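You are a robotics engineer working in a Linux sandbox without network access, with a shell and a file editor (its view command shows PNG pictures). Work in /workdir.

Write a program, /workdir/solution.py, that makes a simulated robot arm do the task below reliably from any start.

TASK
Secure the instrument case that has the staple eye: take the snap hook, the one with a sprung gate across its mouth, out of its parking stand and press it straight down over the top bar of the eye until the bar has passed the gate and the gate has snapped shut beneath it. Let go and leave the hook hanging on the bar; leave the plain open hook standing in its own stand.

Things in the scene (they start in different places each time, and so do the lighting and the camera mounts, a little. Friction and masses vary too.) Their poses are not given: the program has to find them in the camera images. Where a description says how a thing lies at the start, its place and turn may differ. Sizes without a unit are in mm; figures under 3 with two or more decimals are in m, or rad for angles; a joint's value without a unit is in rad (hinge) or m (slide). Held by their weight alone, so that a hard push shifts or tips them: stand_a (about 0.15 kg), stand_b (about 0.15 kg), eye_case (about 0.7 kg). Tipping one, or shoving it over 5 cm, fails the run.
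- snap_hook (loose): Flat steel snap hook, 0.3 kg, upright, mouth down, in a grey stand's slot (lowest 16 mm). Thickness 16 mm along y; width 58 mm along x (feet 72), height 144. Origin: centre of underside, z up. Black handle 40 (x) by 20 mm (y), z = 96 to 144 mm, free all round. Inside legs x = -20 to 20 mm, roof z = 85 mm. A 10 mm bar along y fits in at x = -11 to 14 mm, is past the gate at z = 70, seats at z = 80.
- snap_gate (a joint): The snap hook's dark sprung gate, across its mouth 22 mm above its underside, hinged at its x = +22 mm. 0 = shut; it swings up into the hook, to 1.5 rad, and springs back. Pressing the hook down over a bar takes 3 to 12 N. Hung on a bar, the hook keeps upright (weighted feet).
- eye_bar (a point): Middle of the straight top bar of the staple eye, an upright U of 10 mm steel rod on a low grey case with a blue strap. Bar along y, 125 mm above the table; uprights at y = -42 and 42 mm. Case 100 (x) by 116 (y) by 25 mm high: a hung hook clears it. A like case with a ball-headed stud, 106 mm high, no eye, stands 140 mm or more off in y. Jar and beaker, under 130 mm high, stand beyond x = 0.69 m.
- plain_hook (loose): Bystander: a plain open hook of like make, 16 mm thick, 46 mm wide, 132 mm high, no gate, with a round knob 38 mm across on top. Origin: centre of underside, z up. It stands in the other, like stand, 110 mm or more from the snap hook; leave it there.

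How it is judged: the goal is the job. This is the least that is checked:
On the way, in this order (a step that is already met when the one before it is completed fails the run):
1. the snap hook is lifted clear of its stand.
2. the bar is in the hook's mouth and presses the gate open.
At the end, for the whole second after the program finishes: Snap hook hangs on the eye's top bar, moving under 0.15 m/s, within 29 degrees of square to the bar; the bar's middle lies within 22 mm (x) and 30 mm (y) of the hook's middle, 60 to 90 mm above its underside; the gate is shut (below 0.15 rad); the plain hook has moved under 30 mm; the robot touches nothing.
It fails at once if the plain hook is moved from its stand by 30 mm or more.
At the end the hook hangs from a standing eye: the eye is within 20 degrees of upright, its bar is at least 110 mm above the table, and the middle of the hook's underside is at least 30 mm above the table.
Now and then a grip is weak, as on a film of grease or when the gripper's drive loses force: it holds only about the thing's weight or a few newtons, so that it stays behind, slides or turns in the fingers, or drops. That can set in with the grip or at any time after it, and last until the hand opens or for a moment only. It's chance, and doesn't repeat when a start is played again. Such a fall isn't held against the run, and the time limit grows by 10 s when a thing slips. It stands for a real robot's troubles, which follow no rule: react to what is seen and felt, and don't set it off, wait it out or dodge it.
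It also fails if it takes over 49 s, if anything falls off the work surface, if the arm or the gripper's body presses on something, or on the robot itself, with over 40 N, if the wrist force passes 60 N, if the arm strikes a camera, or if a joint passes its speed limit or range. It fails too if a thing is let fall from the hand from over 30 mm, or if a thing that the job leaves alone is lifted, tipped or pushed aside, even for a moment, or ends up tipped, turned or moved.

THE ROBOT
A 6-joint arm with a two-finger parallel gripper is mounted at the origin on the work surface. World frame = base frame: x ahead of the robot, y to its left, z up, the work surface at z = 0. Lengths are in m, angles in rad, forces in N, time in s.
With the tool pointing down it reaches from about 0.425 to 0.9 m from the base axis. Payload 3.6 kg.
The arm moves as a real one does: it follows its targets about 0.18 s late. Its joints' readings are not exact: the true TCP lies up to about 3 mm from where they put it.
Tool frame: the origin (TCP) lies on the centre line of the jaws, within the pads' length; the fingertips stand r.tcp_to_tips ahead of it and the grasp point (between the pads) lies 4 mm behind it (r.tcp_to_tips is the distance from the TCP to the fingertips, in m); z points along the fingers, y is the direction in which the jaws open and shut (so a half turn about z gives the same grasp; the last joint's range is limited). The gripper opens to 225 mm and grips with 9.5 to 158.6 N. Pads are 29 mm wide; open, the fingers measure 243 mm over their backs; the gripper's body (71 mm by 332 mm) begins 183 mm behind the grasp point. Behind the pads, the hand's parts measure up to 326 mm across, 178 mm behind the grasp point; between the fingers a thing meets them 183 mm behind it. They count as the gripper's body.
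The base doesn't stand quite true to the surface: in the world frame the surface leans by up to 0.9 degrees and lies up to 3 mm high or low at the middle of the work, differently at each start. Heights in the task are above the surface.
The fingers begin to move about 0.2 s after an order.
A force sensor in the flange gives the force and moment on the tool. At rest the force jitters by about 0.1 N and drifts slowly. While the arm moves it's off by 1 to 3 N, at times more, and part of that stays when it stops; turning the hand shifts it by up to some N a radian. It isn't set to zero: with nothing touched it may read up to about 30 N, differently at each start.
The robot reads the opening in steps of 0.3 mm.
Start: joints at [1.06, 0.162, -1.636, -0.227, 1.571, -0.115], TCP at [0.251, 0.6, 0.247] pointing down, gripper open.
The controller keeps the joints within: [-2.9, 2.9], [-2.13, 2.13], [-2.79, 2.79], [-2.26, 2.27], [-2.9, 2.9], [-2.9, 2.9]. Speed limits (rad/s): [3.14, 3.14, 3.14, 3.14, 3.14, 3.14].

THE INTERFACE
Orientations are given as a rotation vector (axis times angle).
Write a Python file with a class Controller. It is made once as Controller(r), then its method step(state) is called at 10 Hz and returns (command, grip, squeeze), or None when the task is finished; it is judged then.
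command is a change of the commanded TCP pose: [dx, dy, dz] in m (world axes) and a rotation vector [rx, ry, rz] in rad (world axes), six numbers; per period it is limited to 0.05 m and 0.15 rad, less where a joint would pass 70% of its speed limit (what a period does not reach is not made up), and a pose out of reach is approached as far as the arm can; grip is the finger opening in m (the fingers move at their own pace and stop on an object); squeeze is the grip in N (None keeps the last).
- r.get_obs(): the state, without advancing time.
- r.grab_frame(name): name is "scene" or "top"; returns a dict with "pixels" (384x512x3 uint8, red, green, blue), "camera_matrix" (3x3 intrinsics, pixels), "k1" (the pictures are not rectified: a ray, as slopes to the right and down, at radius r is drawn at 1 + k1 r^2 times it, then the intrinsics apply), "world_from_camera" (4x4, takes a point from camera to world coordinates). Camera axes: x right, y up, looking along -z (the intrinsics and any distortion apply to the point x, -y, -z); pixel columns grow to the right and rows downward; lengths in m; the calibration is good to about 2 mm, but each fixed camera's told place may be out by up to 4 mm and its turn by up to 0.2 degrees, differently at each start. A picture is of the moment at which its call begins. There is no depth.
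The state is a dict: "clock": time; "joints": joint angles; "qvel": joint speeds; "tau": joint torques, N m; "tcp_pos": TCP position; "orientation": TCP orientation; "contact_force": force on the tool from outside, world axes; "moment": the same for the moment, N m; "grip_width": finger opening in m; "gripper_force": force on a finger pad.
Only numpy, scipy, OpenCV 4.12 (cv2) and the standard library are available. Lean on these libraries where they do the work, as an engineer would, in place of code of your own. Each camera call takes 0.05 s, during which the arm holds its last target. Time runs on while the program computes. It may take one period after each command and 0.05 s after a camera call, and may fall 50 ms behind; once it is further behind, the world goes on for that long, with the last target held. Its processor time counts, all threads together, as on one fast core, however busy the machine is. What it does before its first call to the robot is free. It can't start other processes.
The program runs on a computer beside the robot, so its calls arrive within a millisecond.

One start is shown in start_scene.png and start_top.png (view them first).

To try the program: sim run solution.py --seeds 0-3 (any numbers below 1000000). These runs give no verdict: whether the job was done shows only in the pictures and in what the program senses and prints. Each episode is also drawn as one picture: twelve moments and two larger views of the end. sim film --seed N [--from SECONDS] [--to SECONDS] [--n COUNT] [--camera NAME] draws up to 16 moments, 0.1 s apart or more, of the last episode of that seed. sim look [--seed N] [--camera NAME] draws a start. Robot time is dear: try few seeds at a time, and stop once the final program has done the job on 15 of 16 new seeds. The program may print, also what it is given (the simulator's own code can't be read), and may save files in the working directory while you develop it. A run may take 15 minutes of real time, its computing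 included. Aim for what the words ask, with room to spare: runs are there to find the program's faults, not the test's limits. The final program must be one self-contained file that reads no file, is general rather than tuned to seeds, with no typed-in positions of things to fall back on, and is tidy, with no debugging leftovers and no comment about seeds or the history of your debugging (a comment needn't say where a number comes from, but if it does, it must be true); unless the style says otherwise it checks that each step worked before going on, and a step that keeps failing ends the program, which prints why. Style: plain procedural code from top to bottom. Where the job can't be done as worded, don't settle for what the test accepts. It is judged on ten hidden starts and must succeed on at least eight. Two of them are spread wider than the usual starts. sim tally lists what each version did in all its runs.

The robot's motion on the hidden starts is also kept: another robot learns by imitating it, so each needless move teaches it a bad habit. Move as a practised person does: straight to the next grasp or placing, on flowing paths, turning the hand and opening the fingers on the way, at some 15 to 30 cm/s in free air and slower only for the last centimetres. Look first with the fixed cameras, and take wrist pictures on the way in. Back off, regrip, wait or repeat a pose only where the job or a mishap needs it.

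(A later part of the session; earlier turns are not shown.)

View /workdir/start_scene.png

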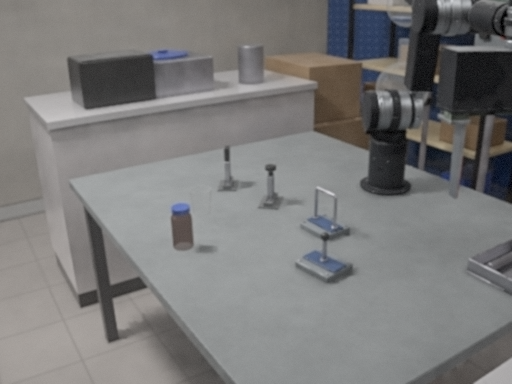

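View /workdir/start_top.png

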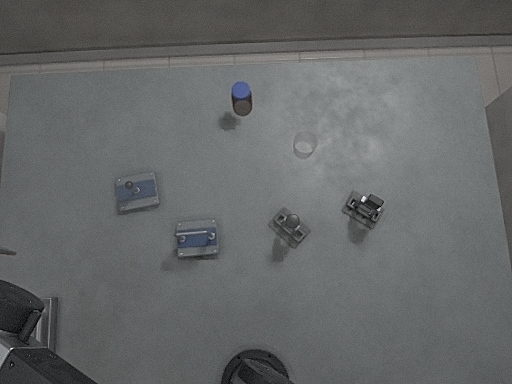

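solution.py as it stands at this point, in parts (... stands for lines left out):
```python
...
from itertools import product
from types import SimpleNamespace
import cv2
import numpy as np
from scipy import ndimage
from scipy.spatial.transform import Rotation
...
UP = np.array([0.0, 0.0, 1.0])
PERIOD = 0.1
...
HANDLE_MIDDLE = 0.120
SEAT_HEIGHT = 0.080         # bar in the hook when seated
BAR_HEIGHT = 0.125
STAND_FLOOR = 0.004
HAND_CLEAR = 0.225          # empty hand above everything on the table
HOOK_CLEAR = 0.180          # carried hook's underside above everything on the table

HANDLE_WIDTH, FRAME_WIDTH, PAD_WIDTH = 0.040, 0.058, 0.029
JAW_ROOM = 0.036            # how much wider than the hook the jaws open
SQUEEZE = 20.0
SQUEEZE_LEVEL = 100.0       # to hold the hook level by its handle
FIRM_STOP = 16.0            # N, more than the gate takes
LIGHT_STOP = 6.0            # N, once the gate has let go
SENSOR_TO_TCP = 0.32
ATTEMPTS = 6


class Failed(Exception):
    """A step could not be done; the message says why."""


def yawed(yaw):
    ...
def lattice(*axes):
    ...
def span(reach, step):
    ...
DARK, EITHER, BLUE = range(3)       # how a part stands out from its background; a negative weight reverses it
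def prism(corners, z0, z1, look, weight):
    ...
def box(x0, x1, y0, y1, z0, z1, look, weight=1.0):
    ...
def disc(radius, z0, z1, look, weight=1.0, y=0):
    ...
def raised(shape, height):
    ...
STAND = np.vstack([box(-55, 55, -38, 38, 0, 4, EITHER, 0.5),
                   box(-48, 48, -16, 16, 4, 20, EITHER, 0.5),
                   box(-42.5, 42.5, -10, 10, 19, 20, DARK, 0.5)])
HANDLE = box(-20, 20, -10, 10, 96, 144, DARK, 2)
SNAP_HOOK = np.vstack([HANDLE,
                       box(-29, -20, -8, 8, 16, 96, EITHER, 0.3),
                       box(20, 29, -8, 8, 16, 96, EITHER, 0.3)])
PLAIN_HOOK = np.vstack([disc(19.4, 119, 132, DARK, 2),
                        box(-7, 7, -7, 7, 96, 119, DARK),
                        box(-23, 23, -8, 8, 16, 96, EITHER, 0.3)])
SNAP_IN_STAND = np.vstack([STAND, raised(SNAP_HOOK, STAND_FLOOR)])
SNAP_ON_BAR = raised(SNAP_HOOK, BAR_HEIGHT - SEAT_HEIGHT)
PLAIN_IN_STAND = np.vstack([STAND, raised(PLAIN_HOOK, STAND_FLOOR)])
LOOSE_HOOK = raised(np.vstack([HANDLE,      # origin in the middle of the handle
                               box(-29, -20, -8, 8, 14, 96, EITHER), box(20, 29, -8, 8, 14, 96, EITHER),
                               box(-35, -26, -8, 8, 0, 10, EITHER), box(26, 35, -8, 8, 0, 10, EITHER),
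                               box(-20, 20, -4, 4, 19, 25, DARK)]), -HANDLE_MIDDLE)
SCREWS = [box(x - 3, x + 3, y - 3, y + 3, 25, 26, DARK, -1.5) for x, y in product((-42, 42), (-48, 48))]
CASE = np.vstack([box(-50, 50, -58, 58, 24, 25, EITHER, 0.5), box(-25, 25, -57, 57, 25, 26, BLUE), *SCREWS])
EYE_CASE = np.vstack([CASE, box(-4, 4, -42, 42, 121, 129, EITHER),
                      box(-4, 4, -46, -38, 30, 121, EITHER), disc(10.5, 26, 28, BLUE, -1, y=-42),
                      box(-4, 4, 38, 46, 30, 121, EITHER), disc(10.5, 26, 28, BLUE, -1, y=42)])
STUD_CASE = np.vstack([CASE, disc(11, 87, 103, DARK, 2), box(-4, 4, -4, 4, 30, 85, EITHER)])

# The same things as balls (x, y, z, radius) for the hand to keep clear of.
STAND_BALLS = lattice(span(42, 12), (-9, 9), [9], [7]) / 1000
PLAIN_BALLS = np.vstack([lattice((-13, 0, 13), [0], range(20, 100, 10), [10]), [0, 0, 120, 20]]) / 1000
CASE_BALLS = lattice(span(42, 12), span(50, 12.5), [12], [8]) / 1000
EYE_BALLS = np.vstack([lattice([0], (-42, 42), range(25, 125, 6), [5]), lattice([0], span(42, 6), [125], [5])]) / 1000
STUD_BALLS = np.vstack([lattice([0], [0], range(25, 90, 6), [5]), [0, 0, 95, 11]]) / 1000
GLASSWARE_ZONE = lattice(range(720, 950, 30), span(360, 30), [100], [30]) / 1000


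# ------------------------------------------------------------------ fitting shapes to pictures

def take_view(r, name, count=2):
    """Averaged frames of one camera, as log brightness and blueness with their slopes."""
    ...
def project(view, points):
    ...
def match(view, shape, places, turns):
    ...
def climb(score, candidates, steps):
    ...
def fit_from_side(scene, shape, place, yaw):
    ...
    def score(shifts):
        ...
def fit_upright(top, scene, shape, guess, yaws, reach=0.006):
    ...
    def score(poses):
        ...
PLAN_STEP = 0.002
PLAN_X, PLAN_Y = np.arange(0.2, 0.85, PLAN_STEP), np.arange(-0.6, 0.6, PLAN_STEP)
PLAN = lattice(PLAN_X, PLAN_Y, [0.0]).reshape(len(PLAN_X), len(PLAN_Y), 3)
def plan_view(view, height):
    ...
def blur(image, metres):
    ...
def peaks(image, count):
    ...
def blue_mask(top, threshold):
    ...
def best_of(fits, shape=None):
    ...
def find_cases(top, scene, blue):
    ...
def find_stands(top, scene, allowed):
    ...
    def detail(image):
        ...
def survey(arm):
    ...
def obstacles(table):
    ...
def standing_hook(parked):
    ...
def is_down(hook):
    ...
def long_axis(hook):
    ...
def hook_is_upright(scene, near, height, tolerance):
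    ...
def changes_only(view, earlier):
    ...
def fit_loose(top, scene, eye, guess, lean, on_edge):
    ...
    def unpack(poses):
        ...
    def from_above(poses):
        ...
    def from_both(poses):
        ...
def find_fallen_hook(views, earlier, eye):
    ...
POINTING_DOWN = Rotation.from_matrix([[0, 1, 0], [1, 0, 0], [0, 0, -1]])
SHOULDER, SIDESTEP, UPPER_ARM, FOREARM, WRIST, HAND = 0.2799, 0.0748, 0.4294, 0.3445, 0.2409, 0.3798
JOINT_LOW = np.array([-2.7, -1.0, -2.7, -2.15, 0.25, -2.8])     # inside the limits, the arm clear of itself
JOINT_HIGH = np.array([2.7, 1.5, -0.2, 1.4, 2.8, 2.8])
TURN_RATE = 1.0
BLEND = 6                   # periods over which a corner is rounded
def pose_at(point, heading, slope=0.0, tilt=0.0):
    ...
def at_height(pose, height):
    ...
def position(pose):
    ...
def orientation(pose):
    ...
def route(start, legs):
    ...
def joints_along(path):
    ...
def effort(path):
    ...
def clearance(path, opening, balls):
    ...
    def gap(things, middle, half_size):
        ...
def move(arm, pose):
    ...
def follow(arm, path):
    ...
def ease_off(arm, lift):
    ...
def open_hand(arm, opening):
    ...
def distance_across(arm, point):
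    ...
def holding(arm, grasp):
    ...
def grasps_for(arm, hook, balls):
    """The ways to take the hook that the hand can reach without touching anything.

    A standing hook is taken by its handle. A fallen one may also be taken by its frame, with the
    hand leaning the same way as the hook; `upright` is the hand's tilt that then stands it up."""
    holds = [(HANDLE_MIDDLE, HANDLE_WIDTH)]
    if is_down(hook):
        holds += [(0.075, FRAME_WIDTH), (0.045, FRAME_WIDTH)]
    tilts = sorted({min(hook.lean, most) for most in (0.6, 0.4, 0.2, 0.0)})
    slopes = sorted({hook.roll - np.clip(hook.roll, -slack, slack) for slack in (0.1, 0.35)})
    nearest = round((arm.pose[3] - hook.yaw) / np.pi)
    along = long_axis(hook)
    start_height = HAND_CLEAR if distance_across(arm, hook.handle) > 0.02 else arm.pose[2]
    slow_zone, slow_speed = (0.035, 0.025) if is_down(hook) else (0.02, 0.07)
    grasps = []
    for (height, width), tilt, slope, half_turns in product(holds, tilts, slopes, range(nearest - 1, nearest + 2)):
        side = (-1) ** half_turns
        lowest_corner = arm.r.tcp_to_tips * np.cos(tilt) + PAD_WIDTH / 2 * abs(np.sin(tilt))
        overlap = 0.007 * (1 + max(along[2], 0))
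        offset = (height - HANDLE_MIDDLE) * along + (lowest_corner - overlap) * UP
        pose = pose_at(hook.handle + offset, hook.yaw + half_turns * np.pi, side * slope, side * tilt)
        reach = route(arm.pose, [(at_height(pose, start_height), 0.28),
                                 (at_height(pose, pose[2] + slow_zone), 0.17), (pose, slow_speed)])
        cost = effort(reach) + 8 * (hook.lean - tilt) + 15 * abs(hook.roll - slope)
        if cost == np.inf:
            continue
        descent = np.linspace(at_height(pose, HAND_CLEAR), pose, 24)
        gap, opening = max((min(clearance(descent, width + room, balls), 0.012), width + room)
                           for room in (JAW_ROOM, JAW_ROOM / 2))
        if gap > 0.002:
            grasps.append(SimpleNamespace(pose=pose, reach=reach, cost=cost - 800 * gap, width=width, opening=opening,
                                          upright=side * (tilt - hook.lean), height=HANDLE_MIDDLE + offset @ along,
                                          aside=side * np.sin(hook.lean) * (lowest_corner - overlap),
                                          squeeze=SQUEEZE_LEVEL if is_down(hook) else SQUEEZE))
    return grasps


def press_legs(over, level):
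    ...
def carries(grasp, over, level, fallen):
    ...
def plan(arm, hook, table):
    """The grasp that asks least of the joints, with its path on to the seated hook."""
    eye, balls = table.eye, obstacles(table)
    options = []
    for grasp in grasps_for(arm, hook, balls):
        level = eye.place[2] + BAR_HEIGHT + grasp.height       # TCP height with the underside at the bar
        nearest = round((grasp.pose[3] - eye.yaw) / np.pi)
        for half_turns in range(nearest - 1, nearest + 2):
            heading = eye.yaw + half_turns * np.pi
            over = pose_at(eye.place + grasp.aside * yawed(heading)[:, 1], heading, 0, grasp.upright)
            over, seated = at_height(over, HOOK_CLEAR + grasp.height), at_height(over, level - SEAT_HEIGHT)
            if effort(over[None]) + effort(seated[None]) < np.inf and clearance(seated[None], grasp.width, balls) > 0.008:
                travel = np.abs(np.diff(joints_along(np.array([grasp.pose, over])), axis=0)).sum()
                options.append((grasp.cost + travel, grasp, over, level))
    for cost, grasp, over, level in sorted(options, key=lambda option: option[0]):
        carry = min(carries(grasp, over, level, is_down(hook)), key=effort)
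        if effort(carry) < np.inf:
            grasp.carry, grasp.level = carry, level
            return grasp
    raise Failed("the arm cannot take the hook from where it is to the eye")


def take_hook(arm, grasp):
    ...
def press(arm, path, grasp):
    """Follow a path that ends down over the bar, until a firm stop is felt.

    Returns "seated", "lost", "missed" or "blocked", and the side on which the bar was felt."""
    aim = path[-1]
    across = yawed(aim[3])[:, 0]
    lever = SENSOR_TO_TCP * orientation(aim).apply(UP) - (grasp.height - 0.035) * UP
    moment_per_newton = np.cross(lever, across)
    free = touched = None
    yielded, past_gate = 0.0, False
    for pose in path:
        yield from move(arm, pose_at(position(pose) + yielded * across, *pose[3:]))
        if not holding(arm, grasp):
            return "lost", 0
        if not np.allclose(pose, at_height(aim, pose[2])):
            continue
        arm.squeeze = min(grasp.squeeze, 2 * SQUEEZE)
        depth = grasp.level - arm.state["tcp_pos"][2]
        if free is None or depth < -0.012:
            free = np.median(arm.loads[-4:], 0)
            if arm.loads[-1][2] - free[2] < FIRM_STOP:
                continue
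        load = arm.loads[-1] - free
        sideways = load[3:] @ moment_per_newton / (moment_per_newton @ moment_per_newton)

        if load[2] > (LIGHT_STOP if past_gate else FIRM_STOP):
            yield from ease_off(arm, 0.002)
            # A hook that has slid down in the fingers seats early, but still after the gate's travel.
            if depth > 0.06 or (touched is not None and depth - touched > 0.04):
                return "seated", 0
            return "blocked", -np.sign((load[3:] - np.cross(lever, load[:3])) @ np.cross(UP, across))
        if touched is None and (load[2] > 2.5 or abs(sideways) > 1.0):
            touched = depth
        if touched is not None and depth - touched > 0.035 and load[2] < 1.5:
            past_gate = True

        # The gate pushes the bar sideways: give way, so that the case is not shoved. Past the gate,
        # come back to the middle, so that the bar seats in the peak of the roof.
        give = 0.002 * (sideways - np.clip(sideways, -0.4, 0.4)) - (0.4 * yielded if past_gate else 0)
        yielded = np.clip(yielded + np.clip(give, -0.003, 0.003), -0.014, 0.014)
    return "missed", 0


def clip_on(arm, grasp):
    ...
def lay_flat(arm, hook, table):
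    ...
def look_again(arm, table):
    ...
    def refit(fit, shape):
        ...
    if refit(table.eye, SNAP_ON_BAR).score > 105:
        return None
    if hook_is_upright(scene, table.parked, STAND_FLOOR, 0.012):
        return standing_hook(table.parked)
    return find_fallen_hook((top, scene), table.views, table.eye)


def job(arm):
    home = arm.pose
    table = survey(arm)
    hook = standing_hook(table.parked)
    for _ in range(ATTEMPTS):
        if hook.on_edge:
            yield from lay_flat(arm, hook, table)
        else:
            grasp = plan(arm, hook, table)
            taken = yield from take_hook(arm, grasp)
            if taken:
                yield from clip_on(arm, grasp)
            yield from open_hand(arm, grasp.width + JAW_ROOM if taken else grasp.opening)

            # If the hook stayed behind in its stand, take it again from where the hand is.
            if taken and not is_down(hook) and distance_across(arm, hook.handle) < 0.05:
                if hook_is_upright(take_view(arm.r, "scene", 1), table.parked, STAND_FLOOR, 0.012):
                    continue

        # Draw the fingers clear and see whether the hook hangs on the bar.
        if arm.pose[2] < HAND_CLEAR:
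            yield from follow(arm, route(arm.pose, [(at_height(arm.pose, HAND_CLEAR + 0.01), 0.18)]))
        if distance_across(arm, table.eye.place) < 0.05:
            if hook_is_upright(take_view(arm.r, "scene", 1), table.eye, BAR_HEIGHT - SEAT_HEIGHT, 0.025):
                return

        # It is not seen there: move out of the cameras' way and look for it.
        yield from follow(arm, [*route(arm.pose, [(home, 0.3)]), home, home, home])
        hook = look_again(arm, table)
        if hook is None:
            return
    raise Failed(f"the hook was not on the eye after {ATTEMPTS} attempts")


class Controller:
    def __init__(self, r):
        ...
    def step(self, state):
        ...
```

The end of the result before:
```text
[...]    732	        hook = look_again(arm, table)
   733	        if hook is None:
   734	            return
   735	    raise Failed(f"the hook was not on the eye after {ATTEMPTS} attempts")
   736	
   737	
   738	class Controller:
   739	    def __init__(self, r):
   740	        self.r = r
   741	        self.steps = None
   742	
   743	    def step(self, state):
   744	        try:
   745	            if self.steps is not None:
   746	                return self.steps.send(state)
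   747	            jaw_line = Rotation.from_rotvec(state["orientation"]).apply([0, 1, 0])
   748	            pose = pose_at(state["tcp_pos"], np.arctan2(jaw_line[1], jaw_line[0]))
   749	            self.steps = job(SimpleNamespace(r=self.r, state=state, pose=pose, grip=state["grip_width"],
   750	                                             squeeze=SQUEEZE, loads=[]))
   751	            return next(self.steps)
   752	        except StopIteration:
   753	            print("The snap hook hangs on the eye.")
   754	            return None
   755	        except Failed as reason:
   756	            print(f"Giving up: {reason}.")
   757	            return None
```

```bash
cd /workdir; python3 - <<'E'
s=open('solution.py').read()
def rep(a,b):
    global s
    assert a in s,a
    s=s.replace(a,b)
rep('SQUEEZE = 20.0\n','SQUEEZE = 20.0              # N\n')
rep('# to hold the hook level by its handle','# N, to hold a fallen hook level')
rep('SENSOR_TO_TCP = 0.32\n','SENSOR_TO_TCP = 0.32        # m, from the force sensor along the fingers\n')
rep('GLASSWARE_ZONE = lattice','# The jar and the beaker are not looked for: the gripper\'s body stays above their part of the table.\nGLASSWARE_ZONE = lattice')
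rep('''            if effort(over[None]) + effort(seated[None]) < np.inf and clearance(seated[None], grasp.width, balls) > 0.008:
''','''            in_reach = effort(over[None]) + effort(seated[None]) < np.inf
            if in_reach and clearance(seated[None], grasp.width, balls) > 0.008:
''')
rep('for cost, grasp, over, level in','for _, grasp, over, level in')
rep('def job(arm):\n','def job(arm):\n    """The whole job, yielding one command per period. It returns once the hook is seen on the eye."""\n')
rep('''    hand leaning the same way as the hook; `upright` is the hand's tilt that then stands it up."""''','''    hand leaning the same way as the hook. In each grasp, `upright` is the hand's tilt that stands
    the hook up, and `height` and `aside` are the TCP's place on the hook."""''')
rep('''        depth = grasp.level - arm.state["tcp_pos"][2]\n''','''        depth = grasp.level - arm.state["tcp_pos"][2]       # of the bar in the hook\n''')
open('solution.py','w').write(s)
E
sed -n 276,498p solution.py; sim run solution.py --seeds 300-307 | grep -v printed
```

```text
    if second is None:
        return [best_of([first.snap, first.plain])] if first else []
    return max([first.snap, second.plain], [first.plain, second.snap], key=lambda pair: pair[0].score + pair[1].score)


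def survey(arm):
    """Find the things on the table. The two views are kept, to see later what has changed."""
    for threshold in (0.12, 0.06, 0.2):
        top, scene = take_view(arm.r, "top"), take_view(arm.r, "scene")
        blue = blue_mask(top, threshold)
        away_from_blue = cv2.distanceTransform(1 - blue, cv2.DIST_L2, 3) * PLAN_STEP > 0.05
        away_from_hand = np.linalg.norm((PLAN - arm.state["tcp_pos"])[..., :2], axis=2) > 0.2
        in_reach = np.linalg.norm(PLAN, axis=2) > 0.35
        fits = find_cases(top, scene, blue) + find_stands(top, scene, away_from_blue & away_from_hand & in_reach)
        table = SimpleNamespace(eye=best_of(fits, EYE_CASE), stud=best_of(fits, STUD_CASE), views=(top, scene),
                                parked=best_of(fits, SNAP_IN_STAND), plain=best_of(fits, PLAIN_IN_STAND))
        if table.eye and table.parked:
            return table
    raise Failed("the snap hook was not found" if table.eye else "the staple eye was not found")


def obstacles(table):
    """Balls that fill everything found on the table but the snap hook."""
    parts = [(table.eye, CASE_BALLS), (table.eye, EYE_BALLS), (table.stud, CASE_BALLS), (table.stud, STUD_BALLS),
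             (table.parked, STAND_BALLS), (table.plain, STAND_BALLS), (table.plain, PLAIN_BALLS)]
    return np.vstack([np.c_[fit.place + balls[:, :3] @ yawed(fit.yaw).T, balls[:, 3]] for fit, balls in parts if fit])


def standing_hook(parked):
    """A hook's pose: the middle of its handle, its yaw, roll and lean from upright, and whether it
    leans onto its narrow edge rather than its flat."""
    return SimpleNamespace(handle=parked.place + (STAND_FLOOR + HANDLE_MIDDLE) * UP,
                           yaw=parked.yaw, roll=0.0, lean=0.0, on_edge=False)


def is_down(hook):
    return hook.lean > 0.3


def long_axis(hook):
    return Rotation.from_euler("ZYX", [hook.yaw, hook.roll, hook.lean]).apply(UP)


def hook_is_upright(scene, near, height, tolerance):
    """Whether the scene camera shows the snap hook upright, at that height above a fitted thing."""
    shift, score = fit_from_side(scene, SNAP_HOOK, near.place + near.scene_bias + height * UP, near.yaw)
    return score > 48 and np.linalg.norm(shift) < tolerance


def changes_only(view, earlier):
    """The view with its slopes faded out wherever it looks as it did earlier."""
    change = cv2.GaussianBlur(view.planes[..., 0] - earlier.planes[..., 0], (0, 0), 0.8)
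    changed = cv2.dilate(np.clip(np.abs(change) / 0.1 - 0.5, 0, 1), np.ones((3, 3)))
    return SimpleNamespace(**{**vars(view), "slopes": view.slopes * changed[..., None]})


def fit_loose(top, scene, eye, guess, lean, on_edge):
    """Fit the loose hook in all six freedoms, from a guess of its handle's place and its lean.

    The handle moves along the top camera's lines of sight. The eye's fit tells how far each
    camera is out."""
    spin = yawed(np.pi / 2 if on_edge else 0.0)
    extremes = np.array([[-0.032, 0, -0.118], [0.032, 0, -0.118], [-0.02, 0, 0.024], [0.02, 0, 0.024]])
    top_bias = eye.top_bias * [1, 1, 0]

    def unpack(poses):
        seen = np.c_[poses[:, :2], np.full(len(poses), guess[2])]
        handles = seen + (top.place - seen) * (poses[:, 2:3] - guess[2]) / (top.place[2] - guess[2])
        return handles - top_bias, Rotation.from_euler("ZYX", poses[:, 3:]).as_matrix() @ spin

    def from_above(poses):
        handles, turns = unpack(poses)
        return match(top, LOOSE_HOOK, handles + top_bias, turns)

    def from_both(poses):
        handles, turns = unpack(poses)
        lowest = handles[:, 2] + (turns[:, 2] @ extremes.T).min(1) - eye.place[2]
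        unsupported = 3000 * np.maximum(0.002 - lowest, 0) + 300 * np.maximum(lowest - 0.012, 0)
        return from_above(poses) + match(scene, LOOSE_HOOK, handles + eye.scene_bias, turns) - unsupported

    shifts = span(0.016, 0.004)
    poses = lattice(guess[0] + shifts, guess[1] + shifts, guess[2:], span(np.pi, np.pi / 16), [0], [lean])
    pose = poses[np.argmax(from_above(poses))]
    poses = pose + lattice([0], [0], span(0.024, 0.006), span(0.1, 0.1), span(0.3, 0.3), span(0.3, 0.1))
    pose = poses[np.argmax(from_both(poses))]
    for _ in range(2):
        pose, _ = climb(from_both, pose[None], (0.002, 0.002, 0, 0.05, 0, 0))
        pose, score = climb(from_both, pose[None], (0, 0, 0.003, 0, 0.12, 0.05))
    yaw, roll, lean = pose[3:] if pose[5] >= 0 else (pose[3] + np.pi, -pose[4], -pose[5])
    return SimpleNamespace(handle=unpack(pose[None])[0][0], yaw=yaw, roll=roll, lean=lean,
                           on_edge=on_edge, score=score)


def find_fallen_hook(views, earlier, eye):
    """Look for the hook flat, propped, steep, standing or on its edge, where the pictures have darkened."""
    top, scene = map(changes_only, views, earlier)
    fits = []
    for height, lean, on_edge in ((0.015, np.pi / 2, False), (0.05, 1.25, False), (0.095, 0.7, False),
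                                  (0.12, 0.0, False), (0.022, 1.7, True)):
        darkened = sum(plan_view(old, height)[..., 0] - plan_view(new, height)[..., 0]
                       for old, new in zip(earlier, views))
        for cell in peaks(blur(darkened, 0.01), 2):
            fits.append(fit_loose(top, scene, eye, PLAN[cell] + height * UP, lean, on_edge))
    hook = best_of(fits)
    if hook is None or hook.score < 150:
        raise Failed("the fallen hook was not found")
    return hook


# ------------------------------------------------------------------ moving the arm
# A pose is the TCP's radius, bearing and height about the base axis, the heading and slope of the
# line between the jaws, and the hand's tilt about that line. Sweeps about the base stay in reach.

POINTING_DOWN = Rotation.from_matrix([[0, 1, 0], [1, 0, 0], [0, 0, -1]])
SHOULDER, SIDESTEP, UPPER_ARM, FOREARM, WRIST, HAND = 0.2799, 0.0748, 0.4294, 0.3445, 0.2409, 0.3798
JOINT_LOW = np.array([-2.7, -1.0, -2.7, -2.15, 0.25, -2.8])     # inside the limits, the arm clear of itself
JOINT_HIGH = np.array([2.7, 1.5, -0.2, 1.4, 2.8, 2.8])
TURN_RATE = 1.0
BLEND = 6                   # periods over which a corner is rounded


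def pose_at(point, heading, slope=0.0, tilt=0.0):
    return np.array([np.hypot(*point[:2]), np.arctan2(point[1], point[0]), point[2], heading, slope, tilt])


def at_height(pose, height):
    return np.r_[pose[:2], height, pose[3:]]


def position(pose):
    return np.stack([pose[..., 0] * np.cos(pose[..., 1]), pose[..., 0] * np.sin(pose[..., 1]), pose[..., 2]], -1)


def orientation(pose):
    return Rotation.from_euler("ZYX", pose[..., 3:]) * POINTING_DOWN


def route(start, legs):
    """One pose per period along legs of (pose, speed), with rounded corners and soft ends."""
    poses, times = [start], [0.0]
    for pose, speed in legs:
        change = pose - poses[-1]
        length = np.linalg.norm(change[:3] * [1, pose[0] - change[0] / 2, 1])
        times.append(times[-1] + max(length / speed, np.linalg.norm(change[3:]) / TURN_RATE, 1e-3))
        poses.append(pose)
    ticks = np.arange(2 - BLEND, np.ceil(times[-1] / PERIOD) + BLEND) * PERIOD
    sharp = np.array([np.interp(ticks, times, column) for column in np.transpose(poses)]).T
    return np.lib.stride_tricks.sliding_window_view(sharp, BLEND, 0).mean(-1)


def joints_along(path):
    """Inverse kinematics, elbow up."""
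    hand = orientation(path)
    wrist = position(path) - HAND * hand.apply(UP)
    out = np.sqrt(np.maximum(wrist[:, 0] ** 2 + wrist[:, 1] ** 2 - SIDESTEP ** 2, 0))
    base = np.arctan2(wrist[:, 1], wrist[:, 0]) - np.arctan2(SIDESTEP, out)
    relative = Rotation.from_rotvec(np.outer(-base, UP)) * hand * Rotation.from_rotvec([np.pi, 0, 0])
    pitch, roll, spin = relative.as_euler("YXZ").T
    x, z = out - WRIST * np.cos(pitch), wrist[:, 2] + WRIST * np.sin(pitch) - SHOULDER
    bend = np.arccos(np.clip((x * x + z * z - UPPER_ARM ** 2 - FOREARM ** 2) / (2 * UPPER_ARM * FOREARM), -1, 1))
    shoulder = np.arctan2(x, z) - np.arctan2(FOREARM * np.sin(bend), UPPER_ARM + FOREARM * np.cos(bend))
    return np.c_[base, shoulder, -bend, pitch + np.pi / 2 - shoulder - bend, roll + np.pi / 2, -spin]


def effort(path):
    """The joints' travel along a path; infinite if one would leave its range or race."""
    joints = joints_along(path)
    steps = np.abs(np.diff(joints, axis=0))
    possible = np.all((JOINT_LOW < joints) & (joints < JOINT_HIGH)) and np.all(steps < 0.2)
    return steps.sum() if possible else np.inf


def clearance(path, opening, balls):
    """The least gap along a path between the balls and the fingers or the gripper's body."""
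    places, turns = position(path), orientation(path).as_matrix()

    def gap(things, middle, half_size):
        local = (things[:, :3] - places[:, None]) @ turns
        local[..., 1] = np.abs(local[..., 1])
        outside = np.maximum(np.abs(local - middle) - half_size, 0)
        return (np.linalg.norm(outside, axis=2) - things[:, 3]).min()

    return min(gap(balls, [0, opening / 2 + 0.005, -0.09], [PAD_WIDTH / 2, 0.005, 0.098]),
               gap(np.vstack([balls, GLASSWARE_ZONE]), [0, 0, -0.28], [0.036, 0.166, 0.1]))


def move(arm, pose):
    """Command a pose for one period."""
    turn = (orientation(pose) * orientation(arm.pose).inv()).as_rotvec()
    command = np.r_[position(pose) - position(arm.pose), turn]
    arm.pose = pose
    arm.state = yield command, arm.grip, arm.squeeze
    arm.loads.append(np.r_[arm.state["contact_force"], arm.state["moment"]])


def follow(arm, path):
    for pose in path:
        yield from move(arm, pose)


def ease_off(arm, lift):
    """Drop the part of a descent that the arm has not yet made."""
    yield from move(arm, at_height(arm.pose, arm.state["tcp_pos"][2] + lift))


def open_hand(arm, opening):
    arm.grip = opening
    for _ in range(20):
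        if arm.state["grip_width"] > opening - 0.01:
            return
        yield from move(arm, arm.pose)
    raise Failed("the hand does not open")


def distance_across(arm, point):
    """Level distance from the hand to a point."""
    return np.linalg.norm((position(arm.pose) - point)[:2])


def holding(arm, grasp):
    return abs(arm.state["grip_width"] - grasp.width) < 0.007


seed 300: ran (15.07 s, 0.42 s of it while the program computed)
  peaks (forces smoothed over 0.04 s; joint_speed as a share of its limit): {'wrist_N': 23.67, 'joint_speed': 0.21}
    The snap hook hangs on the eye.
seed 301: ran (14.97 s, 0.42 s of it while the program computed)
  peaks (forces smoothed over 0.04 s; joint_speed as a share of its limit): {'wrist_N': 22.59, 'joint_speed': 0.24}
    The snap hook hangs on the eye.
seed 302: ran (20.15 s, 0.45 s of it while the program computed)
  peaks (forces smoothed over 0.04 s; joint_speed as a share of its limit): {'wrist_N': 21.11, 'joint_speed': 0.22}
    The hook slipped from the hand.
    The snap hook hangs on the eye.
seed 303: ran (15.22 s, 0.37 s of it while the program computed)
  peaks (forces smoothed over 0.04 s; joint_speed as a share of its limit): {'wrist_N': 22.77, 'joint_speed': 0.24}
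    The snap hook hangs on the eye.
seed 304: ran (18.72 s, 0.47 s of it while the program computed)
  peaks (forces smoothed over 0.04 s; joint_speed as a share of its limit): {'wrist_N': 15.56, 'joint_speed': 0.29}
    The snap hook hangs on the eye.
seed 305: ran (13.98 s, 0.43 s of it while the program computed)
  peaks (forces smoothed over 0.04 s; joint_speed as a share of its limit): {'wrist_N': 22.03, 'joint_speed': 0.31}
    The snap hook hangs on the eye.
seed 306: ran (15.66 s, 0.41 s of it while the program computed)
  peaks (forces smoothed over 0.04 s; joint_speed as a share of its limit): {'wrist_N': 15.9, 'joint_speed': 0.2}
    The snap hook hangs on the eye.
seed 307: ran (17.01 s, 0.46 s of it while the program computed)
  peaks (forces smoothed over 0.04 s; joint_speed as a share of its limit): {'wrist_N': 15.55, 'joint_speed': 0.21}
    The snap hook hangs on the eye.
seed 300 drawn, picture: /workdir/pics/film_89_300.png
seed 301 drawn, picture: /workdir/pics/film_89_301.png
seed 302 drawn, picture: /workdir/pics/film_89_302.png
seed 303 drawn, picture: /workdir/pics/film_89_303.png
seed 304 drawn, picture: /workdir/pics/film_89_304.png
seed 305 drawn, picture: /workdir/pics/film_89_305.png
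seed 306 drawn, picture: /workdir/pics/film_89_306.png
seed 307 drawn, picture: /workdir/pics/film_89_307.png
8 run
```

View /workdir/pics/film_89_304.png

```bash
cd /workdir; cat > ends.py <<'E'
import cv2,sys,numpy as np
o=[cv2.resize(cv2.imread(f)[675:][130:370,740:1070],None,fx=1.5,fy=1.5,interpolation=2) for f in sys.argv[1:]]
cv2.imwrite('pics/a.png',np.vstack([np.hstack(o[i:i+4]) for i in range(0,len(o),4)]))
E
python3 ends.py pics/film_89_30*.png
```

View /workdir/pics/a.png

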